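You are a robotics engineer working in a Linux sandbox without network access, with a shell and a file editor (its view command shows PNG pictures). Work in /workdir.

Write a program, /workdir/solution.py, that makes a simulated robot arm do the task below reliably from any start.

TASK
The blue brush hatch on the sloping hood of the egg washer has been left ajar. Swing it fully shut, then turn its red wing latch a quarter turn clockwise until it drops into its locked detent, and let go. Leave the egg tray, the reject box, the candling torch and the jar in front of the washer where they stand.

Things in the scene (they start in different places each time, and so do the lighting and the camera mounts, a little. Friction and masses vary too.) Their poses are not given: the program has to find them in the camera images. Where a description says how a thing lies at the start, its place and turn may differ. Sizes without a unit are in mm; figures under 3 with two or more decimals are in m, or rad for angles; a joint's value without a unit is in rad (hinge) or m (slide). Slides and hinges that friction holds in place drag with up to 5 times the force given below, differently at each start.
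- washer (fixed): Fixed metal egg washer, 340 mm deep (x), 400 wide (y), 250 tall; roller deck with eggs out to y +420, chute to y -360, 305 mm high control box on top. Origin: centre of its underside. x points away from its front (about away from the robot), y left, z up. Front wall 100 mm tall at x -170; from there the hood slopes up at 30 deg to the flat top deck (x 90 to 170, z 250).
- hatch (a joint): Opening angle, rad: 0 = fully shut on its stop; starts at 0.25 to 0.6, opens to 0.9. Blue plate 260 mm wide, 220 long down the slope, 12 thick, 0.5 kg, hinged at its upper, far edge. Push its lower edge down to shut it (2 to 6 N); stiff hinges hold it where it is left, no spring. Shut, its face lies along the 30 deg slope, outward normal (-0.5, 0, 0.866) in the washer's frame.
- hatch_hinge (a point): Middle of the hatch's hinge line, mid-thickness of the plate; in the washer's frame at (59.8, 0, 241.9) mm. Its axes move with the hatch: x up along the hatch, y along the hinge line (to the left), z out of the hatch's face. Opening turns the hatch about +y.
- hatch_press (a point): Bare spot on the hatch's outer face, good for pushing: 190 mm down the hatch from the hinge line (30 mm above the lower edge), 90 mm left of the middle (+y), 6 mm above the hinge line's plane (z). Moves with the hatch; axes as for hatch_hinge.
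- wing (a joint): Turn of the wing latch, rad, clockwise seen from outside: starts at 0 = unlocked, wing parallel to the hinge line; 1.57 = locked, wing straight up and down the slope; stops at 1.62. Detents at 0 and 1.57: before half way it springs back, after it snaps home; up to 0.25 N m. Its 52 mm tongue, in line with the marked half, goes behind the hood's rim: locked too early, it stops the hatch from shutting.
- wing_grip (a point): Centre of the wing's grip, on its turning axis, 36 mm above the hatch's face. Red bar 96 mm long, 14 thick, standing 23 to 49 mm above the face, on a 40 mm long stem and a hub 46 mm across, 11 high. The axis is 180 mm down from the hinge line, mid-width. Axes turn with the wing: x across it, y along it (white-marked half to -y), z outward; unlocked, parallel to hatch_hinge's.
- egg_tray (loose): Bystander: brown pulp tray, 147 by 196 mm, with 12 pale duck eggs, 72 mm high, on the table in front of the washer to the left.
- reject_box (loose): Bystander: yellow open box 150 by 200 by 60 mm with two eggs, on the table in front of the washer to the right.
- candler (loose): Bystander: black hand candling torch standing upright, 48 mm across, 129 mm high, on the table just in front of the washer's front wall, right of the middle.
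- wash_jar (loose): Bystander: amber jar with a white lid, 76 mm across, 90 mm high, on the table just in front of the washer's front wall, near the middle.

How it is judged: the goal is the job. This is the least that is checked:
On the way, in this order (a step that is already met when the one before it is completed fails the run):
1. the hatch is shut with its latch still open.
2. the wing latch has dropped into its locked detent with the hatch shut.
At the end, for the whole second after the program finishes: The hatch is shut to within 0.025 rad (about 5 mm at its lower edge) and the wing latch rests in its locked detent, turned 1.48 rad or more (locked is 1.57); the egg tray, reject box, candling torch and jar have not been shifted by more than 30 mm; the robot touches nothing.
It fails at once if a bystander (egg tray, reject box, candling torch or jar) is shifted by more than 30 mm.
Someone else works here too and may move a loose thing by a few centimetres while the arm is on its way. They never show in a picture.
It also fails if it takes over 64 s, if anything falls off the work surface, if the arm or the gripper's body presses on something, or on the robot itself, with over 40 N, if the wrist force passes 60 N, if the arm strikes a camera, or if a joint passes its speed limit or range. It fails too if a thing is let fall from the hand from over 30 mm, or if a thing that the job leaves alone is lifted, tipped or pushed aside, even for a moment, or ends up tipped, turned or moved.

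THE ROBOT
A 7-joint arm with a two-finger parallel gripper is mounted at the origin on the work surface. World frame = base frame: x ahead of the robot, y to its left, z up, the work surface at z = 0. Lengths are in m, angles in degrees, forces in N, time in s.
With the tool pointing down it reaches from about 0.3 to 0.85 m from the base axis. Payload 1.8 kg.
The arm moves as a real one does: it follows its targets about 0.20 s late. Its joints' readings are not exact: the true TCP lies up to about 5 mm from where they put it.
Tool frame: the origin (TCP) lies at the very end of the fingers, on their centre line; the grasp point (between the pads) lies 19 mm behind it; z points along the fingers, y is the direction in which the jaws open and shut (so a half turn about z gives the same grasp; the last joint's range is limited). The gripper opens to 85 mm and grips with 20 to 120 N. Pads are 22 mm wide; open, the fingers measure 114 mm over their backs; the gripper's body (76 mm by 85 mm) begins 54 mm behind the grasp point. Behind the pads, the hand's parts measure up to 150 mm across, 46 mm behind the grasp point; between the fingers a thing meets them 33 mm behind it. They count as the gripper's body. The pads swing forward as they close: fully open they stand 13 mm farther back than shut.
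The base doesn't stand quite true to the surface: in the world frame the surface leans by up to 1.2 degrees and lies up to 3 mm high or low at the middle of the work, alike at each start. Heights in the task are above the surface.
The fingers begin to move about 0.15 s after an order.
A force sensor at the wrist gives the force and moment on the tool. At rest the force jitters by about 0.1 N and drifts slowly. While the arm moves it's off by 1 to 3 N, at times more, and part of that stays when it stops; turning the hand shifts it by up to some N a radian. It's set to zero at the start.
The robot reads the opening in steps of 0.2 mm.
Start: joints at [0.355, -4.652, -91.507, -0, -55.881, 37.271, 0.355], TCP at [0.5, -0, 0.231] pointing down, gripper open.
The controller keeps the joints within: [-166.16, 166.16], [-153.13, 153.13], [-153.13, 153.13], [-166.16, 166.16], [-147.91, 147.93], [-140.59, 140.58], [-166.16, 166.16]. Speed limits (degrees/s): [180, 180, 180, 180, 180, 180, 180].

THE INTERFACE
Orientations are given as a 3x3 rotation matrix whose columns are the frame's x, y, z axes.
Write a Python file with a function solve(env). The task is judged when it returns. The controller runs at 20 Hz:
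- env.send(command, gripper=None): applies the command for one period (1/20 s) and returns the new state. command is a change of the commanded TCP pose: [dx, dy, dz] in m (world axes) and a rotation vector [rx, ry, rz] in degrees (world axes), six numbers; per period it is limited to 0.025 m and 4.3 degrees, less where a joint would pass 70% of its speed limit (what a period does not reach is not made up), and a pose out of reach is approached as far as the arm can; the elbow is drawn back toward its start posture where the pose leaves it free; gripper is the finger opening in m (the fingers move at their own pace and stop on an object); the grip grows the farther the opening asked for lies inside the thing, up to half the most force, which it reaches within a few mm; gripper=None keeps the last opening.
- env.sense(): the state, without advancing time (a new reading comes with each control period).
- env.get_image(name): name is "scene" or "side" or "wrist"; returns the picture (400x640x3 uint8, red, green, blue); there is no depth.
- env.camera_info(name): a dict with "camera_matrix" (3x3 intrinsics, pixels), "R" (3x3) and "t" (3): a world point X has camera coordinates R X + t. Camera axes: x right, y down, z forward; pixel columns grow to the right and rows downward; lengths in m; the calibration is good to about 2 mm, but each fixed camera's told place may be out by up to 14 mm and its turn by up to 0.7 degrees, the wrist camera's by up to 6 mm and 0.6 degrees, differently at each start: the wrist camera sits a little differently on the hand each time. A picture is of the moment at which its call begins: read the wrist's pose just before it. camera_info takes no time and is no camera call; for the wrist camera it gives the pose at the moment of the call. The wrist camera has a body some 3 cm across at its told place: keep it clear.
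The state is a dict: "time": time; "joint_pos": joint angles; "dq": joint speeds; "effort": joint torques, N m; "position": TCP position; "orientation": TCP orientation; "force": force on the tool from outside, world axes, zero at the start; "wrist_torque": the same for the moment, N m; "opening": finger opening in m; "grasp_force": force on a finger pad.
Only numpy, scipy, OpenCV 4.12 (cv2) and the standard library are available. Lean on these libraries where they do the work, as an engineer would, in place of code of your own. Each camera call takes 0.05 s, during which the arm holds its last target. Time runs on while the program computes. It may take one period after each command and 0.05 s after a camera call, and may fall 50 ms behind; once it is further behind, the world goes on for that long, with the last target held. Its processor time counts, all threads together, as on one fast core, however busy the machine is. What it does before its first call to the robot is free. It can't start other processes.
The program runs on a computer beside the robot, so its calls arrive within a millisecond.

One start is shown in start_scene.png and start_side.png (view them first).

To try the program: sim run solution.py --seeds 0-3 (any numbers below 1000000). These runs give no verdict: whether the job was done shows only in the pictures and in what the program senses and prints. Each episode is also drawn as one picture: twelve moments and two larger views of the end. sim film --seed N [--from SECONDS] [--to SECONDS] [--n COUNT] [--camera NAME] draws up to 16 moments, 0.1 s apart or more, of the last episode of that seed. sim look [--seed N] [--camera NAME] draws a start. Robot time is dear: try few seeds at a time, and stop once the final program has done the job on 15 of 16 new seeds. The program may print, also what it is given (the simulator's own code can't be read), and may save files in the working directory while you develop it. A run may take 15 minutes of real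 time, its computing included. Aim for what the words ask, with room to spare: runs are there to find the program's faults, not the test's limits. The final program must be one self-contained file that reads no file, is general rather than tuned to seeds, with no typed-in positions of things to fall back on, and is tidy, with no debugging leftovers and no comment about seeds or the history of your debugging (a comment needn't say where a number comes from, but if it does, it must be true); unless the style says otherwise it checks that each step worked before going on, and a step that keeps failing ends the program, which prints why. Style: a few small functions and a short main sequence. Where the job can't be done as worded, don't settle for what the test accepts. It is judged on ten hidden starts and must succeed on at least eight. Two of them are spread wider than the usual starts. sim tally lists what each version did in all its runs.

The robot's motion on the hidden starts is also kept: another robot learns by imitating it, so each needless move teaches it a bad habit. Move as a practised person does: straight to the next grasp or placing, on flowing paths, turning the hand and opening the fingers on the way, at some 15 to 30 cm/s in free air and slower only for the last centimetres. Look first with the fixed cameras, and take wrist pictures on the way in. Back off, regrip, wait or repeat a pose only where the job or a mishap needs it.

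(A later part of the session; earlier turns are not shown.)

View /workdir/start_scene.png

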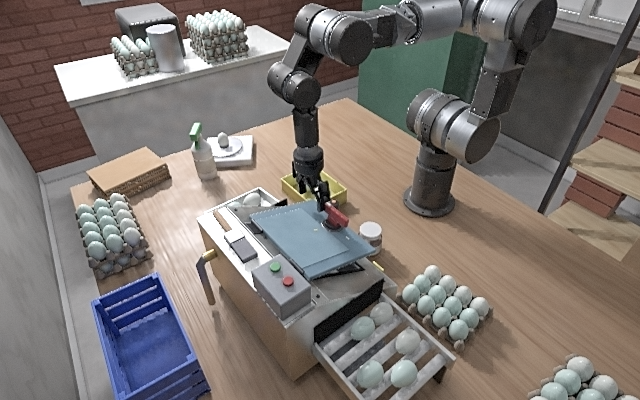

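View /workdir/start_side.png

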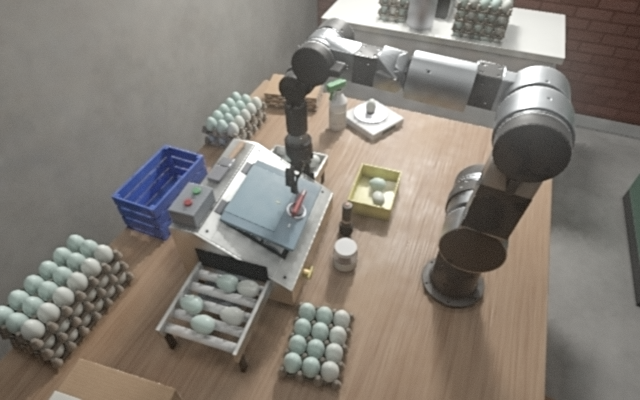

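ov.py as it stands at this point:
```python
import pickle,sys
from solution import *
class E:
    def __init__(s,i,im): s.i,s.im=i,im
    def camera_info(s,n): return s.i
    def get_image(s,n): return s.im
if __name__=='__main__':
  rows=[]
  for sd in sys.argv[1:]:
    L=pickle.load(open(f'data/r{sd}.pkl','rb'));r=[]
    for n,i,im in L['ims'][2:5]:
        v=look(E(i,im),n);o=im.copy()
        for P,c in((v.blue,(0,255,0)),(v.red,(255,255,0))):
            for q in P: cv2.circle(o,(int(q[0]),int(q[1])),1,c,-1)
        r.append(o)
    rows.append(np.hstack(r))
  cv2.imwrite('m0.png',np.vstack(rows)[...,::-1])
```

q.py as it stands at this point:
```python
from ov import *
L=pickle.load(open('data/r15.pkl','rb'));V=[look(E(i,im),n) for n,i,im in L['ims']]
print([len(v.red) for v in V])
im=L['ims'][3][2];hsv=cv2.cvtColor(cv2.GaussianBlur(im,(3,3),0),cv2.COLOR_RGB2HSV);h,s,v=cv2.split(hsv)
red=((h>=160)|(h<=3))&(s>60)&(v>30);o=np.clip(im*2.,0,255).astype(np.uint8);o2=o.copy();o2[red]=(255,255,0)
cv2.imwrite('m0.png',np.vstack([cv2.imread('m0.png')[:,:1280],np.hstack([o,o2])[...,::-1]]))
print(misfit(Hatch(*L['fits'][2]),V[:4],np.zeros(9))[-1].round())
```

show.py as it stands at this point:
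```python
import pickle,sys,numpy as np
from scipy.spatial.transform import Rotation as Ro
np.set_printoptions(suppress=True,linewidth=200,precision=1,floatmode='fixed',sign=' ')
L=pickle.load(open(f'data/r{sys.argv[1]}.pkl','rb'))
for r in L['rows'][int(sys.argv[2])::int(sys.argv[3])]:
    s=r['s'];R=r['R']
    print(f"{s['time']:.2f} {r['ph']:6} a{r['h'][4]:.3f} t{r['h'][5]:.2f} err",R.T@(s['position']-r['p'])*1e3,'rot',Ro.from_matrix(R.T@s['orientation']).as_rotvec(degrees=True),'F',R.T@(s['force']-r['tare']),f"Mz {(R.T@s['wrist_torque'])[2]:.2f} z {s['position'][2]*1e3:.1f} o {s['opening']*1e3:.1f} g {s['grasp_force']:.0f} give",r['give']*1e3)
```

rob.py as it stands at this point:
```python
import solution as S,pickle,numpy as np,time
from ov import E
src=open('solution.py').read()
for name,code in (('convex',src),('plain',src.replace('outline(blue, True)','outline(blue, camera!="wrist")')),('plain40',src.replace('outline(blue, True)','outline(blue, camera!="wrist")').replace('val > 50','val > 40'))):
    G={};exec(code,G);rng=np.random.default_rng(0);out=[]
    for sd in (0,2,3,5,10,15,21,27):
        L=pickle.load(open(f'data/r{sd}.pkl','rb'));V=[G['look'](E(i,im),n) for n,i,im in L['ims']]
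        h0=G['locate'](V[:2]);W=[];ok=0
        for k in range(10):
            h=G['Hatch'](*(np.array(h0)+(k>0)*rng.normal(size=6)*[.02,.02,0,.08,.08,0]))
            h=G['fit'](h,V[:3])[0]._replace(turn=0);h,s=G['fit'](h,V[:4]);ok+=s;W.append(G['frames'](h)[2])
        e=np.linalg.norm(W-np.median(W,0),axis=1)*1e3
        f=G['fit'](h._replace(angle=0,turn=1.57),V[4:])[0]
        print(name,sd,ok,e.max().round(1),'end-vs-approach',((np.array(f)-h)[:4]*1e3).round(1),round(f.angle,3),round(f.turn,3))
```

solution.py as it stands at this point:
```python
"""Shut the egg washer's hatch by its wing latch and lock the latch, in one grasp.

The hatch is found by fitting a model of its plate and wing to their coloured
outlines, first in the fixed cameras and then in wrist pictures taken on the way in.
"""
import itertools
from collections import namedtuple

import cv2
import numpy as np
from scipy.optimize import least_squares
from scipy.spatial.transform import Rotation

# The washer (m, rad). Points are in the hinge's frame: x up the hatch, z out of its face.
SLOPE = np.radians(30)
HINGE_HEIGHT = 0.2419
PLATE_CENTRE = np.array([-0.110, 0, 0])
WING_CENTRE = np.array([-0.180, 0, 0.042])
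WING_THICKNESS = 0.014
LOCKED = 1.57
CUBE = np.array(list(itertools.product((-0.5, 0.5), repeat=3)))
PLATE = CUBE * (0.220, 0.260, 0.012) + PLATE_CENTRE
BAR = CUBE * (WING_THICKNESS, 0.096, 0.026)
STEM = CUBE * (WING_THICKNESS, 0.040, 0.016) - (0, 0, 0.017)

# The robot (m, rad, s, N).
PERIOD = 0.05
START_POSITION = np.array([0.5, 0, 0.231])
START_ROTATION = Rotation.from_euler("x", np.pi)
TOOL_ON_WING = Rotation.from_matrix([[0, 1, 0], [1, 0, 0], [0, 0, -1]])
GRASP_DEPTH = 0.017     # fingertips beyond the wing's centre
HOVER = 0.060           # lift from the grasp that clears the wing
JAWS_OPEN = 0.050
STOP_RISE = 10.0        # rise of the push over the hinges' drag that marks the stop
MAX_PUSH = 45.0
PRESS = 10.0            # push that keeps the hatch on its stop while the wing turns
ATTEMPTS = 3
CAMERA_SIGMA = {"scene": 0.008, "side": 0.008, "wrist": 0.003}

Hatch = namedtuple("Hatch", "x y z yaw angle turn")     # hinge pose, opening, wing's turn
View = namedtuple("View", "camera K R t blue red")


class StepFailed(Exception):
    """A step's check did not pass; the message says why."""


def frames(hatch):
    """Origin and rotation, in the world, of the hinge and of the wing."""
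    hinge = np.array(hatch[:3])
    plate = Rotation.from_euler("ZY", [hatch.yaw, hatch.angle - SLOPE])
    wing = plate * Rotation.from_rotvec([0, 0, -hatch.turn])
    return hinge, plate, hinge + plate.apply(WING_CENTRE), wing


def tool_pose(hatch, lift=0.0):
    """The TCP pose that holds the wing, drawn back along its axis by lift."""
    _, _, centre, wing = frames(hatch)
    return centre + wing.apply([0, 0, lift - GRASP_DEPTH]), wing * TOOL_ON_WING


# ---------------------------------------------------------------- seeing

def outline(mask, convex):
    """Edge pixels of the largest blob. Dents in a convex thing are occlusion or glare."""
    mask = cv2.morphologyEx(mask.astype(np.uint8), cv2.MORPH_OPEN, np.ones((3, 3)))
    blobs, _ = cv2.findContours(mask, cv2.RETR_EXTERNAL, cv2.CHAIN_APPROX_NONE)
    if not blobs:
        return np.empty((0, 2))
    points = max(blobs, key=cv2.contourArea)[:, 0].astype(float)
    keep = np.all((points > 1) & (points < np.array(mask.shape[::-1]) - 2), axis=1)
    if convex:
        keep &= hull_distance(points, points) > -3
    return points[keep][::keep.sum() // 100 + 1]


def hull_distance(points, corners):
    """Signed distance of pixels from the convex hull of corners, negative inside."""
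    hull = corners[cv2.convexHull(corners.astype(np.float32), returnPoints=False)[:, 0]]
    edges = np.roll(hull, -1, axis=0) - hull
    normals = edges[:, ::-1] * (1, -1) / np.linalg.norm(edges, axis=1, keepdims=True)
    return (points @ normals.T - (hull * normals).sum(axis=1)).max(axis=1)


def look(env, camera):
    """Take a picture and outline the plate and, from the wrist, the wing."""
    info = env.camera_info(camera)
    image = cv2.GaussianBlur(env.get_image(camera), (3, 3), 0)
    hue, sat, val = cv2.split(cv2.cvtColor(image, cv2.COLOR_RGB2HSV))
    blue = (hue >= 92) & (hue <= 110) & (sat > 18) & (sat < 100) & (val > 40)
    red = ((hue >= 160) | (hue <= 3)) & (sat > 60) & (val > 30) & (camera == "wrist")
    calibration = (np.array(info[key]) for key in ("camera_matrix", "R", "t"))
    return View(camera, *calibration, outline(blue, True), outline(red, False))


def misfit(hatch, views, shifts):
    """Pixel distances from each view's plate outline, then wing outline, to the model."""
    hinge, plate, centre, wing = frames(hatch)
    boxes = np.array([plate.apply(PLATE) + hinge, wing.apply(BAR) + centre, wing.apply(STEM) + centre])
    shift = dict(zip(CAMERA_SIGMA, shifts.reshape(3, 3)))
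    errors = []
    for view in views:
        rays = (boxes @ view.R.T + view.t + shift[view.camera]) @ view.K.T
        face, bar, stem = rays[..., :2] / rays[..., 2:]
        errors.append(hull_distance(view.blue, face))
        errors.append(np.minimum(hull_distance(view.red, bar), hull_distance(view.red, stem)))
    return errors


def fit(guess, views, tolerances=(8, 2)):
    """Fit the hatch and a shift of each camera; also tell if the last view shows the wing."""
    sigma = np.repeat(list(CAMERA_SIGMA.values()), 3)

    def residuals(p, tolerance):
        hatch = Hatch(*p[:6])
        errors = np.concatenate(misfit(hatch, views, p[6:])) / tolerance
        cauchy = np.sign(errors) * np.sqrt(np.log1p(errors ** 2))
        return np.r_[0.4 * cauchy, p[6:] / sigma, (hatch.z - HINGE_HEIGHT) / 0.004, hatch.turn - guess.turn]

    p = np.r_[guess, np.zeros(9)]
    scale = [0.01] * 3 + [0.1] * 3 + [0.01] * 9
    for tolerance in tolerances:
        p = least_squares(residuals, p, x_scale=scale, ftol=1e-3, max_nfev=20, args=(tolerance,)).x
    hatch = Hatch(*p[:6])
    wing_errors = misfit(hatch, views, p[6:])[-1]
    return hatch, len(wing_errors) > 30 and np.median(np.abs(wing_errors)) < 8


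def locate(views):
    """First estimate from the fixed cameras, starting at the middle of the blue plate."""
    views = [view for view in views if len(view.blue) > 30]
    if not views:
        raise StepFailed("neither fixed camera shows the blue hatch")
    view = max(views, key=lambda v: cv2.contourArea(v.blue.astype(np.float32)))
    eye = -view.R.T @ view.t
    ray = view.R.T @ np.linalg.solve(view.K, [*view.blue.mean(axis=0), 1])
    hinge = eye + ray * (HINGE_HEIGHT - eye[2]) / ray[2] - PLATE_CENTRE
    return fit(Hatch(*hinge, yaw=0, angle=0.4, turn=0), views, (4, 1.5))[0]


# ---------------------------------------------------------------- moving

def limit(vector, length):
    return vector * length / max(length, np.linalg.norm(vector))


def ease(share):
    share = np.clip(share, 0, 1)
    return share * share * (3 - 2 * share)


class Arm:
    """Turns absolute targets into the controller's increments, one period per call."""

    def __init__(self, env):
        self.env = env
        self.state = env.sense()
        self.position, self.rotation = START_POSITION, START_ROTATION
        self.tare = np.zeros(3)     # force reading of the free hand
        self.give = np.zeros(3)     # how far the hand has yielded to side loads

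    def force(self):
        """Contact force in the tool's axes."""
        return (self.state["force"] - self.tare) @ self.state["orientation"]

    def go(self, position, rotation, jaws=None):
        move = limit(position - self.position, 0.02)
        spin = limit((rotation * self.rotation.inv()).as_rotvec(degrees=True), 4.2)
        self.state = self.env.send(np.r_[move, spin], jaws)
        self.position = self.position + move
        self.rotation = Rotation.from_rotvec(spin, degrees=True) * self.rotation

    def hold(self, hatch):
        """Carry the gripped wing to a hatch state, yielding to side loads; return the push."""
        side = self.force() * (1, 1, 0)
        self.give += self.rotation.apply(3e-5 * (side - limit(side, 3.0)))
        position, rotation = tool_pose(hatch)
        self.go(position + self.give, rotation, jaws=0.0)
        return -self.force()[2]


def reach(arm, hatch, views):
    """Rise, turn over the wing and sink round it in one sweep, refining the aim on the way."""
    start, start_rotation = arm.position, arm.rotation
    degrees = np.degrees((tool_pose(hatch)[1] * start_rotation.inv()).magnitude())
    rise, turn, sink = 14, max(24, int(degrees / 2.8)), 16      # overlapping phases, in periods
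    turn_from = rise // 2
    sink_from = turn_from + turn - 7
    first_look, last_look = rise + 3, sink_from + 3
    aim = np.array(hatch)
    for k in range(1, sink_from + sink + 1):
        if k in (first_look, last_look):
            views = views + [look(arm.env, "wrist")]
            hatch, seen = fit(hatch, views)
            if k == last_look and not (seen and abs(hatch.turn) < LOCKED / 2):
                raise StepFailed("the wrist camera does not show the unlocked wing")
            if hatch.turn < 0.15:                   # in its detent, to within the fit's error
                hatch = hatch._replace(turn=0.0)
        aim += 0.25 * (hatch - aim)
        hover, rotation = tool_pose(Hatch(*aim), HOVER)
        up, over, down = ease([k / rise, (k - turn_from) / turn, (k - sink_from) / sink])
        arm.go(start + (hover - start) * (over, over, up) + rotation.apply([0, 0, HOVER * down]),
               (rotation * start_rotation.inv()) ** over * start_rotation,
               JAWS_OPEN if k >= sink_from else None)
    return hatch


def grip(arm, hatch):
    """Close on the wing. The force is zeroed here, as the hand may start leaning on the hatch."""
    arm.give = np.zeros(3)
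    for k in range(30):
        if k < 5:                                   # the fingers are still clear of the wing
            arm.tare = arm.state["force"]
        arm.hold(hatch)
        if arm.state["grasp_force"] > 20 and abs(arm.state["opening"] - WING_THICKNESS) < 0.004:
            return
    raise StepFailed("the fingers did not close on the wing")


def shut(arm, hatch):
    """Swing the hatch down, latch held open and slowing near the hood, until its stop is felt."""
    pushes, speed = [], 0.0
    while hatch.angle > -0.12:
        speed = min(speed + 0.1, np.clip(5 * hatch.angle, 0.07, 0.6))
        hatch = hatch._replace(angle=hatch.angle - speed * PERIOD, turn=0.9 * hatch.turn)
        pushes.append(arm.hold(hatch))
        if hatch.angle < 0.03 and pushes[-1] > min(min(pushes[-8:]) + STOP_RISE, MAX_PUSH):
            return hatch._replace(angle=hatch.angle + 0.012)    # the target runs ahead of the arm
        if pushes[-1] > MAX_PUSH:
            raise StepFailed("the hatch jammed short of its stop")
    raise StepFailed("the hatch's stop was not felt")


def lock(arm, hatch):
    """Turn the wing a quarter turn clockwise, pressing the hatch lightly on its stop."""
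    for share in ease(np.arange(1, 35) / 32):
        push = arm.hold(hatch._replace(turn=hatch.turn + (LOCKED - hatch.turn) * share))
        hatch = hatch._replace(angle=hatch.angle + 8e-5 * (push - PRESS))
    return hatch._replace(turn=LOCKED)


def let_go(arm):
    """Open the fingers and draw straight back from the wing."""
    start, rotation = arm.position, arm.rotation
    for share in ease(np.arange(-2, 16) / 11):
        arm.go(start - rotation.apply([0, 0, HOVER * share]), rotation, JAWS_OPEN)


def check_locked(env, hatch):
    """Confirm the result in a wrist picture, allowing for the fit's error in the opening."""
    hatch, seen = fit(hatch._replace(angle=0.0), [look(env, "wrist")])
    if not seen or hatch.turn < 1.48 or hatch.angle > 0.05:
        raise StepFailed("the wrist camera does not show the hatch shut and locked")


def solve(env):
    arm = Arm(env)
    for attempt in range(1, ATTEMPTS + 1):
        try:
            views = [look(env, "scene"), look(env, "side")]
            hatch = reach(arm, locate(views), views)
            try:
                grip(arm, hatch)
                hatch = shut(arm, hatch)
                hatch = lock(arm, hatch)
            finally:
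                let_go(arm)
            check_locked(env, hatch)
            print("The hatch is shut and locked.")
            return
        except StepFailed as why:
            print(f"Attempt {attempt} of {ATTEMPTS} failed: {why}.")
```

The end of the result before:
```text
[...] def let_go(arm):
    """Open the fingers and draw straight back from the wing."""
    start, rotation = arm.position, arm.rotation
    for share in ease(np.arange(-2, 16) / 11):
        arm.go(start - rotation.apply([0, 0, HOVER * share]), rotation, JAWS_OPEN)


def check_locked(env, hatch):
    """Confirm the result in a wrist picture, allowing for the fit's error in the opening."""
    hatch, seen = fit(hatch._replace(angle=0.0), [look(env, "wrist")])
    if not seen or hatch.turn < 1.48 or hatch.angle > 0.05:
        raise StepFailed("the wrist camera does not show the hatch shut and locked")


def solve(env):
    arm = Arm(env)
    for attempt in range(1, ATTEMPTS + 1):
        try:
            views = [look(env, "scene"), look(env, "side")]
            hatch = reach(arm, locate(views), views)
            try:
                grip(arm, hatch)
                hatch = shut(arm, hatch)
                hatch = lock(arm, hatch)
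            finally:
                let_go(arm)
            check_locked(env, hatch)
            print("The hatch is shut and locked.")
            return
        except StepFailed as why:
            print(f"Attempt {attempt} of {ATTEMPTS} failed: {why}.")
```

```bash
cd /workdir; cat > rob.py <<'E'
import pickle,numpy as np,time
from ov import E
np.set_printoptions(suppress=True,linewidth=200)
src=open('solution.py').read()
sets=[(sd,[0,1,2,3],-1) for sd in (0,2,3,5,10,15,19,21,27)]+[(15,[4,5,6,7],-1),(19,[9,10,11,12],-1)]
for name,code,drop in (('base',src,0),('ftol',src.replace('ftol=1e-3','ftol=1e-5'),0),('wristonly',src,2),('wristonly ftol',src.replace('ftol=1e-3','ftol=1e-4'),2)):
    G={};exec(code,G);rng=np.random.default_rng(0);print(name)
    for sd,idx,e in sets:
        L=pickle.load(open(f'data/r{sd}.pkl','rb'));V=[G['look'](E(i,im),n) for n,i,im in [L['ims'][j] for j in idx+[e]]]
        h0=G['locate'](V[:2]);W=[];ok=0;T=[]
        for k in range(8)[::-1]:
            h=G['Hatch'](*(np.array(h0)+(k>0)*rng.normal(size=6)*[.015,.015,0,.06,.06,0]))
            t0=time.process_time();h=G['fit'](h,V[:3])[0]._replace(turn=0);t=time.process_time();h,s=G['fit'](h,V[drop:4]);T=(t-t0,time.process_time()-t);ok+=s;W.append(G['frames'](h)[2])
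        e=np.linalg.norm(W-np.median(W,0),axis=1)*1e3
        f=G['fit'](h._replace(angle=0,turn=1.57),V[4:])[0]
        print(' ',sd,ok,e.max().round(1),'wing',(W[-1]*1e3).round(1),round(h.angle,3),round(h.turn,2),'end-vs-approach',((np.array(f)-h)[:4]*1e3).round(1),np.round(T,2))
E
OMP_NUM_THREADS=1 OPENBLAS_NUM_THREADS=1 python3 rob.py
```

```text
base
  0 8 0.0 wing [477.2   3.8 260.3] 0.411 -0.0 end-vs-approach [-0.8 -2.3 -0.4  2.2] [0.05 0.06]
  2 8 0.0 wing [483.  -15.7 253.3] 0.375 0.03 end-vs-approach [-0.  -3.  -0.5 -3.5] [0.06 0.06]
  3 8 0.0 wing [529.5  54.6 235.2] 0.265 -0.04 end-vs-approach [ 1.5 -0.1 -1.4  7.7] [0.06 0.05]
  5 8 0.0 wing [465.7 -75.3 238.5] 0.294 0.01 end-vs-approach [ 2.9 -3.2  0.9 -3.1] [0.05 0.06]
  10 8 0.0 wing [522.7 -11.5 256.3] 0.401 0.05 end-vs-approach [ 1.4  3.5 -0.9  7.9] [0.06 0.08]
  15 8 0.6 wing [496.2 155.  262.8] 0.423 -0.08 end-vs-approach [ 2.2  0.3 -0.8 -2.3] [0.04 0.07]
  19 8 0.0 wing [419.2 -21.9 247.1] 0.325 0.02 end-vs-approach [ 3.1  0.6 -1.1 -3.5] [0.05 0.05]
  21 8 0.0 wing [541.5  91.6 264.1] 0.421 -0.05 end-vs-approach [-0.9 -1.4 -1.3 -0.1] [0.06 0.07]
  27 8 0.0 wing [448.8 112.  256.4] 0.4 -0.07 end-vs-approach [ 1.5 -5.4 -1.  -1.4] [0.05 0.09]
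  15 8 0.0 wing [494.5 151.6 260.7] 0.411 0.03 end-vs-approach [ 3.8  5.5 -0.9  7.5] [0.06 0.05]
  19 8 0.0 wing [428.4 -24.1 192.7] 0.043 0.19 end-vs-approach [-0.5  2.1  1.5 -4. ] [0.06 0.07]
ftol
  0 8 0.0 wing [477.2   3.8 260.3] 0.411 -0.0 end-vs-approach [-0.4 -2.3 -0.3  2.2] [0.09 0.1 ]
  2 8 0.0 wing [483.2 -15.8 253.4] 0.376 0.02 end-vs-approach [-0.1 -3.  -0.5 -3.3] [0.1 0.1]
  3 8 0.0 wing [529.4  54.6 235.1] 0.264 -0.06 end-vs-approach [ 1.7 -0.  -1.5  8.3] [0.07 0.14]
  5 8 0.0 wing [465.8 -75.4 238.7] 0.295 0.01 end-vs-approach [ 2.8 -3.1  0.9 -3.1] [0.07 0.09]
  10 8 0.0 wing [522.9 -11.7 256.2] 0.401 0.05 end-vs-approach [ 1.7  3.6 -0.8  7.9] [0.09 0.14]
  15 8 0.0 wing [498.3 153.3 262.7] 0.422 -0.11 end-vs-approach [ 0.4  1.8 -0.8 -3.6] [0.07 0.19]
  19 8 0.0 wing [418.8 -22.  246.6] 0.321 0.05 end-vs-approach [ 3.5  0.9 -1.5 -2.8] [0.12 0.16]
  21 8 0.0 wing [541.4  91.6 264. ] 0.422 -0.05 end-vs-approach [-0.7 -1.3 -1.1  0.7] [0.09 0.16]
  27 8 0.0 wing [448.8 112.  256.4] 0.4 -0.07 end-vs-approach [ 1.5 -5.4 -1.  -1.2] [0.08 0.12]
  15 8 0.0 wing [495.  151.3 261.6] 0.417 0.01 end-vs-approach [ 3.6  5.6 -0.7  6.9] [0.08 0.17]
  19 8 0.0 wing [428.5 -24.2 193.1] 0.046 0.19 end-vs-approach [-0.6  2.2  1.6 -4. ] [0.15 0.17]
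wristonly
  0 8 0.0 wing [477.3   3.6 260.7] 0.411 -0.0 end-vs-approach [-0.9 -2.1 -0.9  1.9] [0.05 0.04]
  2 8 0.0 wing [482.6 -16.  254.1] 0.373 0.03 end-vs-approach [ 0.4 -2.7 -1.6 -3.5] [0.06 0.05]
  3 8 0.0 wing [529.1  54.8 234.7] 0.263 -0.04 end-vs-approach [ 2.  -0.3 -1.2  7.9] [0.05 0.03]
  5 8 0.0 wing [465.2 -75.  237.6] 0.288 0.02 end-vs-approach [ 3.3 -3.6  0.8 -3.4] [0.05 0.03]
  10 8 0.0 wing [522.6 -11.8 257.1] 0.4 0.05 end-vs-approach [ 1.4  3.5 -2.   6.8] [0.06 0.05]
  15 8 0.0 wing [498.6 153.3 264.1] 0.426 -0.1 end-vs-approach [ 0.1  2.  -1.5 -2.2] [0.04 0.07]
  19 8 0.0 wing [418.3 -22.1 245.7] 0.313 0.06 end-vs-approach [ 0.5  1.4 -2.8 -4.2] [0.05 0.05]
  21 8 0.0 wing [542.2  91.5 264.6] 0.421 -0.05 end-vs-approach [-1.6 -1.3 -1.8  0.2] [0.05 0.04]
  27 8 0.2 wing [448.9 111.9 257.9] 0.4 -0.07 end-vs-approach [ 1.3 -5.  -2.3  0.3] [0.05 0.06]
  15 8 0.0 wing [494.  151.  261.5] 0.411 0.03 end-vs-approach [ 4.3  6.2 -1.8  8.1] [0.05 0.03]
  19 8 0.0 wing [426.7 -25.  192.6] 0.043 0.19 end-vs-approach [ 1.2  3.   1.7 -4.1] [0.06 0.05]
wristonly ftol
  0 8 0.0 wing [477.3   3.6 260.7] 0.411 -0.0 end-vs-approach [-0.5 -2.1 -0.8  1.9] [0.07 0.06]
  2 8 0.0 wing [482.7 -16.  254.2] 0.374 0.03 end-vs-approach [ 0.3 -2.7 -1.6 -3.3] [0.08 0.08]
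  3 8 0.0 wing [529.1  54.8 234.7] 0.263 -0.05 end-vs-approach [ 2.  -0.3 -1.2  8.3] [0.06 0.06]
  5 8 0.0 wing [465.3 -75.  237.6] 0.289 0.02 end-vs-approach [ 3.3 -3.6  0.8 -3.4] [0.06 0.04]
  10 8 0.0 wing [522.7 -11.9 257.1] 0.4 0.05 end-vs-approach [ 1.9  3.7 -1.9  7.3] [0.07 0.07]
  15 8 0.0 wing [498.6 153.2 264. ] 0.425 -0.11 end-vs-approach [ 0.2  2.  -1.5 -2.5] [0.06 0.1 ]
  19 8 0.0 wing [418.2 -22.1 245.6] 0.313 0.06 end-vs-approach [ 4.1  1.1 -2.  -2.3] [0.09 0.08]
  21 8 0.0 wing [542.   91.6 264.6] 0.42 -0.06 end-vs-approach [-1.4 -1.3 -1.9  0.8] [0.09 0.06]
  27 8 0.0 wing [448.9 111.9 257.9] 0.4 -0.07 end-vs-approach [ 1.3 -5.  -2.4  0.5] [0.06 0.06]
  15 8 0.0 wing [494.  151.  261.6] 0.411 0.03 end-vs-approach [ 4.5  6.2 -1.7  8.2] [0.07 0.04]
  19 8 0.0 wing [426.7 -25.1 192.8] 0.045 0.19 end-vs-approach [ 1.2  3.   1.8 -4. ] [0.09 0.07]
```

```bash
cd /workdir; cat > q.py <<'E'
from ov import *
np.set_printoptions(suppress=True,precision=4)
L=pickle.load(open('data/r19.pkl','rb'));r=[]
for j in (8,11,12):
    n,i,im=L['ims'][j];v=look(E(i,im),n);o=im.copy()
    for g in (L['fits'][6],L['fits'][9]):
        h,s=fit(Hatch(*g),[v]);print(j,np.array(h),s,frames(h)[2])
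    for P,c in((v.blue,(0,255,0)),(v.red,(255,255,0))):
        for q in P: cv2.circle(o,(int(q[0]),int(q[1])),1,c,-1)
    hi,pl,c,w=frames(Hatch(*L['fits'][9]))
    for b in (pl.apply(PLATE)+hi,w.apply(BAR)+c):
        q=(b@v.R.T+v.t)@v.K.T;cv2.polylines(o,[cv2.convexHull((q[:,:2]/q[:,2:]).astype(np.int32))],True,(255,255,255))
    r.append(o)
cv2.imwrite('m0.png',np.hstack(r)[...,::-1])
E
python3 q.py; python3 show.py 19 0 1 | awk '$1>12' | cut -c1-150 | awk 'NR%2==0' | head -42
```

View /workdir/m0.png

```text
8 [ 0.5999 -0.0429  0.2405 -0.1133 -0.0281  0.4406] True [ 0.4257 -0.0231  0.1819]
8 [ 0.5999 -0.0429  0.2405 -0.1133 -0.028   0.4404] True [ 0.4257 -0.0231  0.1819]
11 [ 0.599  -0.0443  0.2409 -0.1203 -0.0232  0.4344] True [ 0.4247 -0.0232  0.1832]
11 [ 0.5991 -0.0443  0.2409 -0.1202 -0.0227  0.4335] True [ 0.4247 -0.0232  0.1832]
12 [ 0.5992 -0.0452  0.2405 -0.1234 -0.02    0.4383] True [ 0.4248 -0.0236  0.1834]
12 [ 0.5993 -0.0452  0.2405 -0.1234 -0.0196  0.4378] True [ 0.4248 -0.0236  0.1834]
12.10 reach  a0.063 t-0.00 err [-1.0 -2.4  3.8] rot [ 0.1 -0.0  0.0] F [ 0.4 -0.1 -0.1] Mz 0.01 z 221.3 o 50.0 g 0 give [-0.4 -0.1 -0.2]
12.20 reach  a0.063 t-0.00 err [-1.2 -2.8  4.8] rot [-0.0  0.0  0.0] F [-0.2  0.3  0.2] Mz 0.02 z 224.0 o 50.0 g 0 give [-0.4 -0.1 -0.2]
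12.30 reach  a0.063 t-0.00 err [-1.4 -2.6  4.7] rot [-0.2  0.1  0.5] F [ 0.2 -0.0 -0.1] Mz 0.03 z 227.9 o 50.0 g 0 give [-0.4 -0.1 -0.2]
12.40 reach  a0.063 t-0.00 err [-1.9 -1.8  3.4] rot [-0.5  0.2  1.5] F [ 0.2 -0.3 -0.2] Mz 0.03 z 232.5 o 50.0 g 0 give [-0.4 -0.1 -0.2]
12.50 reach  a0.063 t-0.00 err [-2.9 -1.3  1.9] rot [-0.8  0.1  2.6] F [ 0.3 -0.0 -0.0] Mz 0.01 z 235.8 o 50.0 g 0 give [-0.4 -0.1 -0.2]
12.60 reach  a0.063 t-0.00 err [-4.6 -1.3  0.1] rot [-0.8  0.0  3.6] F [ 0.1 -0.2 -0.0] Mz 0.01 z 237.4 o 50.0 g 0 give [-0.4 -0.1 -0.2]
12.75 reach  a0.035 t0.22 err [-3.4 -1.1 -2.4] rot [-0.4 -0.2  2.4] F [-0.2 -0.3 -0.2] Mz 0.01 z 237.6 o 50.0 g 0 give [-0.4 -0.1 -0.2]
12.85 reach  a0.035 t0.22 err [ 0.3  1.1 -4.2] rot [-0.4 -0.1  1.5] F [ 0.4  0.4 -0.1] Mz 0.02 z 237.7 o 50.0 g 0 give [-0.4 -0.1 -0.2]
12.95 reach  a0.035 t0.22 err [ 2.8  0.3 -3.6] rot [-0.4  0.1  1.1] F [ 0.4  0.0  0.4] Mz 0.01 z 235.5 o 50.0 g 0 give [-0.4 -0.1 -0.2]
13.05 reach  a0.035 t0.22 err [ 3.1  0.6 -3.0] rot [-0.5  0.1  1.1] F [ 0.4  0.0 -0.3] Mz 0.01 z 234.2 o 50.0 g 0 give [-0.4 -0.1 -0.2]
13.15 reach  a0.035 t0.22 err [ 2.2 -0.3 -2.3] rot [-0.4  0.1  1.2] F [ 0.5 -0.1  0.2] Mz 0.03 z 231.9 o 50.0 g 0 give [-0.4 -0.1 -0.2]
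13.30 reach  a0.043 t0.19 err [ 1.0 -0.3 -5.1] rot [-0.4  0.1  1.2] F [ 0.5 -0.0 -0.3] Mz 0.01 z 229.9 o 50.0 g 0 give [-0.4 -0.1 -0.2]
13.40 reach  a0.043 t0.19 err [  0.9  -0.4 -11.2] rot [-0.5  0.1  1.4] F [ 0.2 -0.4 -0.7] Mz 0.01 z 228.0 o 50.0 g 0 give [-0.4 -0.1 -0.2]
13.50 reach  a0.043 t0.19 err [  0.6  -0.2 -16.8] rot [-0.3  0.0  1.0] F [ 0.1  0.2 -0.2] Mz 0.01 z 223.9 o 50.0 g 0 give [-0.4 -0.1 -0.2]
13.60 reach  a0.043 t0.19 err [  1.0   2.5 -21.9] rot [-0.4  0.1  0.6] F [-0.3 -0.5 -0.7] Mz 0.03 z 219.9 o 50.0 g 0 give [-0.4 -0.1 -0.2]
13.70 reach  a0.043 t0.19 err [  1.1   3.3 -22.3] rot [-0.4  0.1  0.3] F [ 0.3  0.6 -0.8] Mz 0.02 z 211.3 o 50.0 g 0 give [-0.4 -0.1 -0.2]
13.80 reach  a0.043 t0.19 err [  0.3   0.7 -18.6] rot [-0.0 -0.0  0.1] F [ 0.2 -0.3  0.4] Mz 0.03 z 199.4 o 50.0 g 0 give [-0.4 -0.1 -0.2]
13.90 reach  a0.043 t0.19 err [  0.1   0.1 -13.3] rot [ 0.0 -0.0  0.1] F [ 0.1 -0.4  0.4] Mz 0.00 z 190.1 o 50.0 g 0 give [-0.4 -0.1 -0.2]
14.00 grip   a0.043 t0.19 err [-0.1 -0.4 -6.5] rot [ 0.1 -0.0  0.0] F [-0.9  0.4  0.2] Mz 0.01 z 183.3 o 50.0 g 0 give [ 0.0  0.0  0.0]
14.10 grip   a0.043 t0.19 err [-0.1 -0.4 -2.6] rot [ 0.1 -0.0  0.0] F [ 0.1 -0.2 -0.3] Mz 0.02 z 179.8 o 50.0 g 0 give [ 0.0  0.0  0.0]
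14.20 grip   a0.043 t0.19 err [ 0.1  0.2 -1.4] rot [-0.0 -0.0  0.0] F [-0.0 -0.4 -0.3] Mz 0.01 z 179.1 o 36.9 g 0 give [ 0.0  0.0  0.0]
14.30 grip   a0.043 t0.19 err [-0.8 -2.7 -0.9] rot [ 0.4 -0.1  0.0] F [-2.0 -6.6 -5.7] Mz 0.04 z 177.1 o 21.7 g 3 give [-0.0  0.0 -0.0]
14.40 shut   a0.038 t0.18 err [-1.0 -5.0 -1.5] rot [ 1.1 -0.3  1.0] F [ -1.7 -12.5 -25.8] Mz -0.18 z 175.5 o 13.2 g 63 give [-0.4  0.1 -0.2]
14.50 shut   a0.021 t0.14 err [-0.7 -3.9 -4.5] rot [ 2.0 -0.4  2.5] F [ -0.1 -12.1 -30.2] Mz -0.06 z 175.5 o 13.2 g 63 give [-1.0  0.1 -0.5]
14.60 lock   a0.028 t0.13 err [-0.7 -3.4 -3.1] rot [ 1.2 -0.2  2.1] F [ -0.5 -13.7 -44.2] Mz -0.03 z 175.3 o 13.2 g 62 give [-1.5  0.2 -0.8]
14.70 lock   a0.034 t0.16 err [-0.7 -2.8 -2.0] rot [ 0.6 -0.1 -0.6] F [ -1.5 -13.8 -44.4] Mz -0.03 z 175.3 o 13.2 g 59 give [-2.1  0.3 -1.1]
14.80 lock   a0.039 t0.22 err [-0.8 -2.2 -1.1] rot [ 0.3 -0.0 -3.8] F [ -2.5 -14.2 -43.7] Mz -0.17 z 175.4 o 13.2 g 59 give [-2.7  0.5 -1.5]
14.90 lock   a0.044 t0.30 err [-0.9 -1.7 -0.1] rot [ 0.0  0.0 -6.7] F [ -2.8 -12.6 -42.0] Mz -0.24 z 175.3 o 13.2 g 59 give [-3.3  0.6 -1.8]
15.00 lock   a0.049 t0.41 err [-1.0 -1.2  0.7] rot [-0.2  0.1 -9.1] F [ -2.8 -10.4 -33.4] Mz -0.24 z 175.4 o 13.2 g 59 give [-3.8  0.8 -2.0]
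15.10 lock   a0.053 t0.52 err [-1.1 -0.9  1.3] rot [ -0.2   0.1 -11.1] F [ -2.4  -8.6 -26.2] Mz -0.24 z 175.4 o 13.2 g 59 give [-4.1  1.0 -2.2]
15.20 lock   a0.055 t0.65 err [-1.3 -0.6  1.6] rot [ -0.2   0.1 -12.7] F [ -2.6  -8.6 -20.8] Mz -0.23 z 175.4 o 13.2 g 59 give [-4.4  1.2 -2.4]
15.30 lock   a0.057 t0.78 err [-1.3 -0.3  1.8] rot [ -0.1   0.1 -13.8] F [ -3.3  -6.5 -15.6] Mz -0.21 z 175.3 o 13.2 g 59 give [-4.6  1.4 -2.5]
15.40 lock   a0.057 t0.92 err [-1.3 -0.1  1.9] rot [ -0.1   0.1 -14.4] F [ -3.2  -5.2 -12.1] Mz -0.20 z 175.3 o 13.2 g 58 give [-4.7  1.6 -2.6]
15.50 lock   a0.058 t1.05 err [-1.3  0.1  2.0] rot [ -0.0   0.1 -14.5] F [ -1.8  -5.1 -10.0] Mz -0.16 z 175.3 o 13.2 g 59 give [-4.8  1.7 -2.6]
15.60 lock   a0.058 t1.18 err [-1.3  0.3  1.9] rot [  0.0   0.1 -14.1] F [-1.8 -4.4 -9.0] Mz -0.10 z 175.2 o 13.2 g 59 give [-4.9  1.8 -2.7]
15.70 lock   a0.057 t1.29 err [-1.3  0.4  1.9] rot [  0.0   0.0 -13.3] F [-2.3 -4.8 -8.4] Mz -0.06 z 175.2 o 13.2 g 59 give [-4.9  1.9 -2.7]
15.80 lock   a0.057 t1.39 err [-1.3  0.6  1.9] rot [  0.1  -0.0 -12.1] F [ -3.1  -5.3 -10.4] Mz -0.02 z 175.1 o 12.9 g 59 give [-5.0  2.1 -2.7]
15.90 lock   a0.057 t1.48 err [-1.3  0.8  1.9] rot [  0.1  -0.0 -10.4] F [-3.1 -5.4 -8.5] Mz 0.01 z 175.1 o 12.9 g 58 give [-5.0  2.3 -2.8]
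16.00 lock   a0.057 t1.53 err [-1.2  0.8  1.8] rot [ 0.1 -0.1 -8.2] F [-3.2 -4.5 -7.4] Mz 0.02 z 175.1 o 12.9 g 58 give [-5.1  2.4 -2.8]
16.10 lock   a0.057 t1.57 err [-1.1  0.9  1.8] rot [ 0.1 -0.1 -5.6] F [-3.0 -3.7 -7.5] Mz 0.04 z 175.1 o 12.9 g 58 give [-5.1  2.6 -2.8]
16.20 lock   a0.056 t1.57 err [-1.0  0.8  1.7] rot [ 0.1 -0.1 -2.7] F [-3.3 -2.5 -7.7] Mz 0.03 z 175.1 o 12.9 g 58 give [-5.2  2.7 -2.9]
16.30 let_go a0.000 t0.00 err [-1.0  0.8  1.7] rot [ 0.1 -0.1 -1.1] F [-3.4 -1.6 -7.1] Mz 0.03 z 175.1 o 12.9 g 59 give [-5.2  2.7 -2.9]
```

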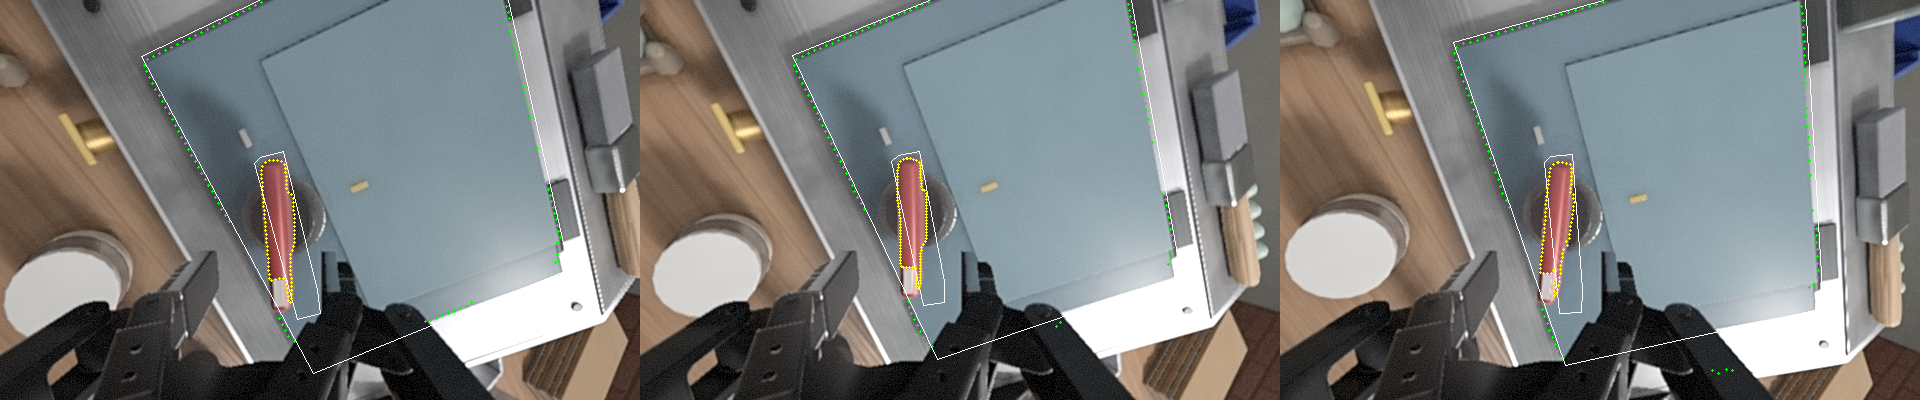

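```bash
cd /workdir; python3 - <<'E'
s=open('rob.py').read()
a=s.index("(('base'");b=s.index(":\n    G=")
s=s[:a]+"(('25,2',src.replace('tolerances=(8, 2)','tolerances=(25, 2)'),0),('25,2 wristonly',src.replace('tolerances=(8, 2)','tolerances=(25, 2)'),2),('25,6,2 wristonly',src.replace('tolerances=(8, 2)','tolerances=(25, 6, 2)'),2))"+s[b:]
open('rob.py','w').write(s)
E
OMP_NUM_THREADS=1 OPENBLAS_NUM_THREADS=1 python3 rob.py
```

```text
25,2
  0 8 0.0 wing [477.2   3.8 260.3] 0.411 -0.0 end-vs-approach [-0.9 -2.3 -0.5  2.1] [0.07 0.07]
  2 8 0.0 wing [483.  -15.7 253.3] 0.375 0.03 end-vs-approach [-0.  -3.  -0.6 -3.1] [0.06 0.06]
  3 8 0.0 wing [529.5  54.5 235.1] 0.264 -0.06 end-vs-approach [-1.3 -0.1 -2.1  7.1] [0.05 0.05]
  5 8 0.0 wing [465.8 -75.4 238.7] 0.295 0.01 end-vs-approach [ 2.8 -3.2  0.9 -3.3] [0.1  0.06]
  10 8 0.0 wing [523.1 -11.5 256.6] 0.405 0.03 end-vs-approach [ 1.1  3.5 -0.6  7.8] [0.05 0.07]
  15 8 0.0 wing [495.8 155.3 262.7] 0.422 -0.07 end-vs-approach [ 2.6  0.  -0.8 -2.2] [0.05 0.06]
  19 8 0.0 wing [419.2 -21.9 247.1] 0.325 0.02 end-vs-approach [-2.6  1.3 -2.8 -5. ] [0.05 0.06]
  21 8 0.0 wing [541.7  91.6 264.2] 0.42 -0.06 end-vs-approach [-1.5 -1.3 -1.6 -0.3] [0.06 0.06]
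  27 8 0.1 wing [448.8 112.  256.4] 0.399 -0.07 end-vs-approach [ 1.5 -5.4 -1.  -1.4] [0.05 0.08]
  15 8 0.0 wing [494.5 151.6 260.7] 0.41 0.03 end-vs-approach [ 3.8  5.5 -0.9  7.6] [0.05 0.07]
  19 8 0.0 wing [428.5 -24.2 192.8] 0.043 0.19 end-vs-approach [-6.2  2.8 -0.1 -5.4] [0.06 0.11]
25,2 wristonly
  0 8 0.0 wing [477.3   3.6 260.7] 0.411 -0.0 end-vs-approach [-1.  -2.2 -1.   1.7] [0.06 0.04]
  2 8 0.0 wing [482.6 -16.  254.1] 0.373 0.03 end-vs-approach [ 0.3 -2.7 -1.7 -3.4] [0.06 0.04]
  3 8 0.0 wing [529.2  54.8 234.8] 0.263 -0.05 end-vs-approach [-1.  -0.3 -1.9  7.3] [0.05 0.03]
  5 8 0.0 wing [465.3 -75.  237.7] 0.289 0.02 end-vs-approach [ 3.2 -3.6  0.8 -3.8] [0.1  0.04]
  10 8 0.0 wing [522.9 -11.9 257.4] 0.403 0.04 end-vs-approach [ 1.2  3.6 -1.8  6.6] [0.05 0.06]
  15 8 0.0 wing [496.  155.3 264.3] 0.428 -0.07 end-vs-approach [ 2.5  0.  -1.3 -2.1] [0.06 0.04]
  19 8 0.0 wing [418.3 -22.1 245.7] 0.313 0.06 end-vs-approach [-1.7  1.7 -3.6 -4. ] [0.05 0.06]
  21 8 0.0 wing [542.3  91.6 264.7] 0.42 -0.06 end-vs-approach [-2.1 -1.2 -2.   0. ] [0.06 0.04]
  27 8 0.5 wing [448.9 111.7 257.5] 0.397 0.03 end-vs-approach [ 1.  -4.6 -2.5  2.1] [0.05 0.04]
  15 8 0.0 wing [493.9 151.  261.5] 0.41 0.03 end-vs-approach [ 4.4  6.2 -1.8  8.2] [0.05 0.04]
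  19 8 0.0 wing [426.5 -24.8 191.4] 0.035 0.21 end-vs-approach [-4.1  3.5 -0.3 -4. ] [0.06 0.05]
25,6,2 wristonly
  0 8 0.0 wing [477.3   3.6 260.7] 0.411 -0.0 end-vs-approach [-0.9 -2.2 -0.9  1.8] [0.08 0.05]
  2 8 0.0 wing [482.6 -16.  254.1] 0.373 0.03 end-vs-approach [ 0.3 -2.7 -1.7 -3.5] [0.09 0.06]
  3 8 0.0 wing [529.1  54.8 234.7] 0.263 -0.05 end-vs-approach [ 1.9 -0.3 -1.2  8. ] [0.06 0.05]
  5 8 0.0 wing [465.2 -75.  237.6] 0.288 0.02 end-vs-approach [ 3.3 -3.6  0.7 -3.5] [0.12 0.05]
  10 8 0.0 wing [522.6 -11.8 257.1] 0.4 0.05 end-vs-approach [ 1.4  3.5 -2.   6.5] [0.07 0.07]
  15 8 0.0 wing [498.6 153.3 264.1] 0.426 -0.1 end-vs-approach [ 0.1  2.  -1.5 -2.2] [0.07 0.09]
  19 8 0.0 wing [418.3 -22.1 245.6] 0.313 0.06 end-vs-approach [ 3.9  1.  -1.9 -2.5] [0.07 0.07]
  21 8 0.0 wing [542.2  91.5 264.6] 0.421 -0.06 end-vs-approach [-1.9 -1.2 -1.9  0.1] [0.08 0.05]
  27 8 0.1 wing [448.9 111.9 257.9] 0.4 -0.07 end-vs-approach [ 1.3 -5.1 -2.3  0.2] [0.07 0.1 ]
  15 8 0.0 wing [494.  151.  261.5] 0.411 0.03 end-vs-approach [ 4.6  6.2 -1.7  8. ] [0.07 0.05]
  19 8 0.0 wing [426.5 -24.8 191.3] 0.034 0.22 end-vs-approach [-1.5  3.1  0.5 -5.3] [0.08 0.07]
```

```bash
cd /workdir; python3 - <<'E'
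s=open('solution.py').read()
for a,b in [('def fit(guess, views, tolerances=(8, 2)):','def fit(guess, views):'),
('''    """Fit the hatch and a shift of each camera; also tell if the last view shows the wing."""
''','''    """Fit the hatch and a shift of each camera; also tell if the last view shows the wing.

    The first pass mainly makes the model enclose the outlines; the second matches edges.
    """
'''),
('def residuals(p, tolerance):','def residuals(p, inside, outside):'),
('''p[6:])) / tolerance
''','''p[6:]))
        errors /= np.where(errors < 0, inside, outside)
'''),
('for tolerance in tolerances:','for tolerances in ((30, 6), (2, 2)):            # pixels inside, outside the model'),
('args=(tolerance,)','args=tolerances'),('views, (4, 1.5))','views)'),('MAX_PUSH = 45.0','MAX_PUSH = 42.0')]:
    assert a in s,a; s=s.replace(a,b)
open('solution.py','w').write(s)
s=open('rob.py').read()
a=s.index("(('25,2'");b=s.index(":\n    G=")
s=s[:a]+"(('asym',src,0),)"+s[b:]
s=s.replace("np.round(T,2))","np.round(T,2),'coarse',((G['frames'](h0)[2]-W[-1])*1e3).round(),round(h0.yaw-h.yaw,2))")
open('rob.py','w').write(s)
E
OMP_NUM_THREADS=1 OPENBLAS_NUM_THREADS=1 python3 rob.py
```

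```text
asym
  0 8 0.0 wing [477.2   3.8 260.3] 0.411 -0.0 end-vs-approach [-0.9 -2.3 -0.5  2. ] [0.06 0.06] coarse [-7. 13.  8.] -0.04
  2 8 0.0 wing [483.2 -15.8 253.4] 0.375 0.02 end-vs-approach [-0.3 -3.  -0.6 -3.9] [0.07 0.08] coarse [13. 17.  4.] 0.02
  3 8 0.0 wing [529.5  54.6 235.2] 0.264 -0.04 end-vs-approach [-1.4 -0.1 -2.2  7.9] [0.06 0.08] coarse [ 8. -3.  0.] 0.02
  5 8 0.0 wing [465.8 -75.4 238.6] 0.295 0.01 end-vs-approach [ 3.  -3.2  0.9 -3.1] [0.06 0.06] coarse [ 6.  5. 16.] 0.0
  10 8 0.0 wing [523.2 -11.6 256.7] 0.406 0.03 end-vs-approach [ 0.8  3.5 -0.6  8.3] [0.06 0.08] coarse [ 1. 16.  6.] -0.04
  15 8 0.0 wing [498.2 153.5 262.7] 0.422 -0.09 end-vs-approach [ 0.2  1.6 -0.9 -3.4] [0.06 0.11] coarse [-3. -2. -8.] 0.03
  19 8 0.0 wing [419.3 -21.9 247.2] 0.326 0.01 end-vs-approach [-2.6  1.2 -2.7 -4.6] [0.06 0.07] coarse [13. 12. 17.] -0.01
  21 8 0.0 wing [541.7  91.6 264.2] 0.42 -0.06 end-vs-approach [-1.2 -1.3 -1.6  0.3] [0.06 0.07] coarse [-5. -6. -1.] 0.01
  27 8 0.0 wing [448.8 112.  256.5] 0.4 -0.07 end-vs-approach [ 1.3 -5.5 -1.  -1.2] [0.07 0.09] coarse [ 0.  2. -2.] 0.04
  15 8 0.0 wing [494.9 151.3 261.5] 0.416 0.01 end-vs-approach [ 3.5  5.7 -0.8  6.9] [0.08 0.08] coarse [ 2.  0. -3.] 0.03
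  19 8 0.0 wing [426.9 -22.7 184.5] -0.017 0.43 end-vs-approach [-1.1  1.4 -2.4 -2.3] [0.06 0.11] coarse [11. 15. 16.] -0.01
```

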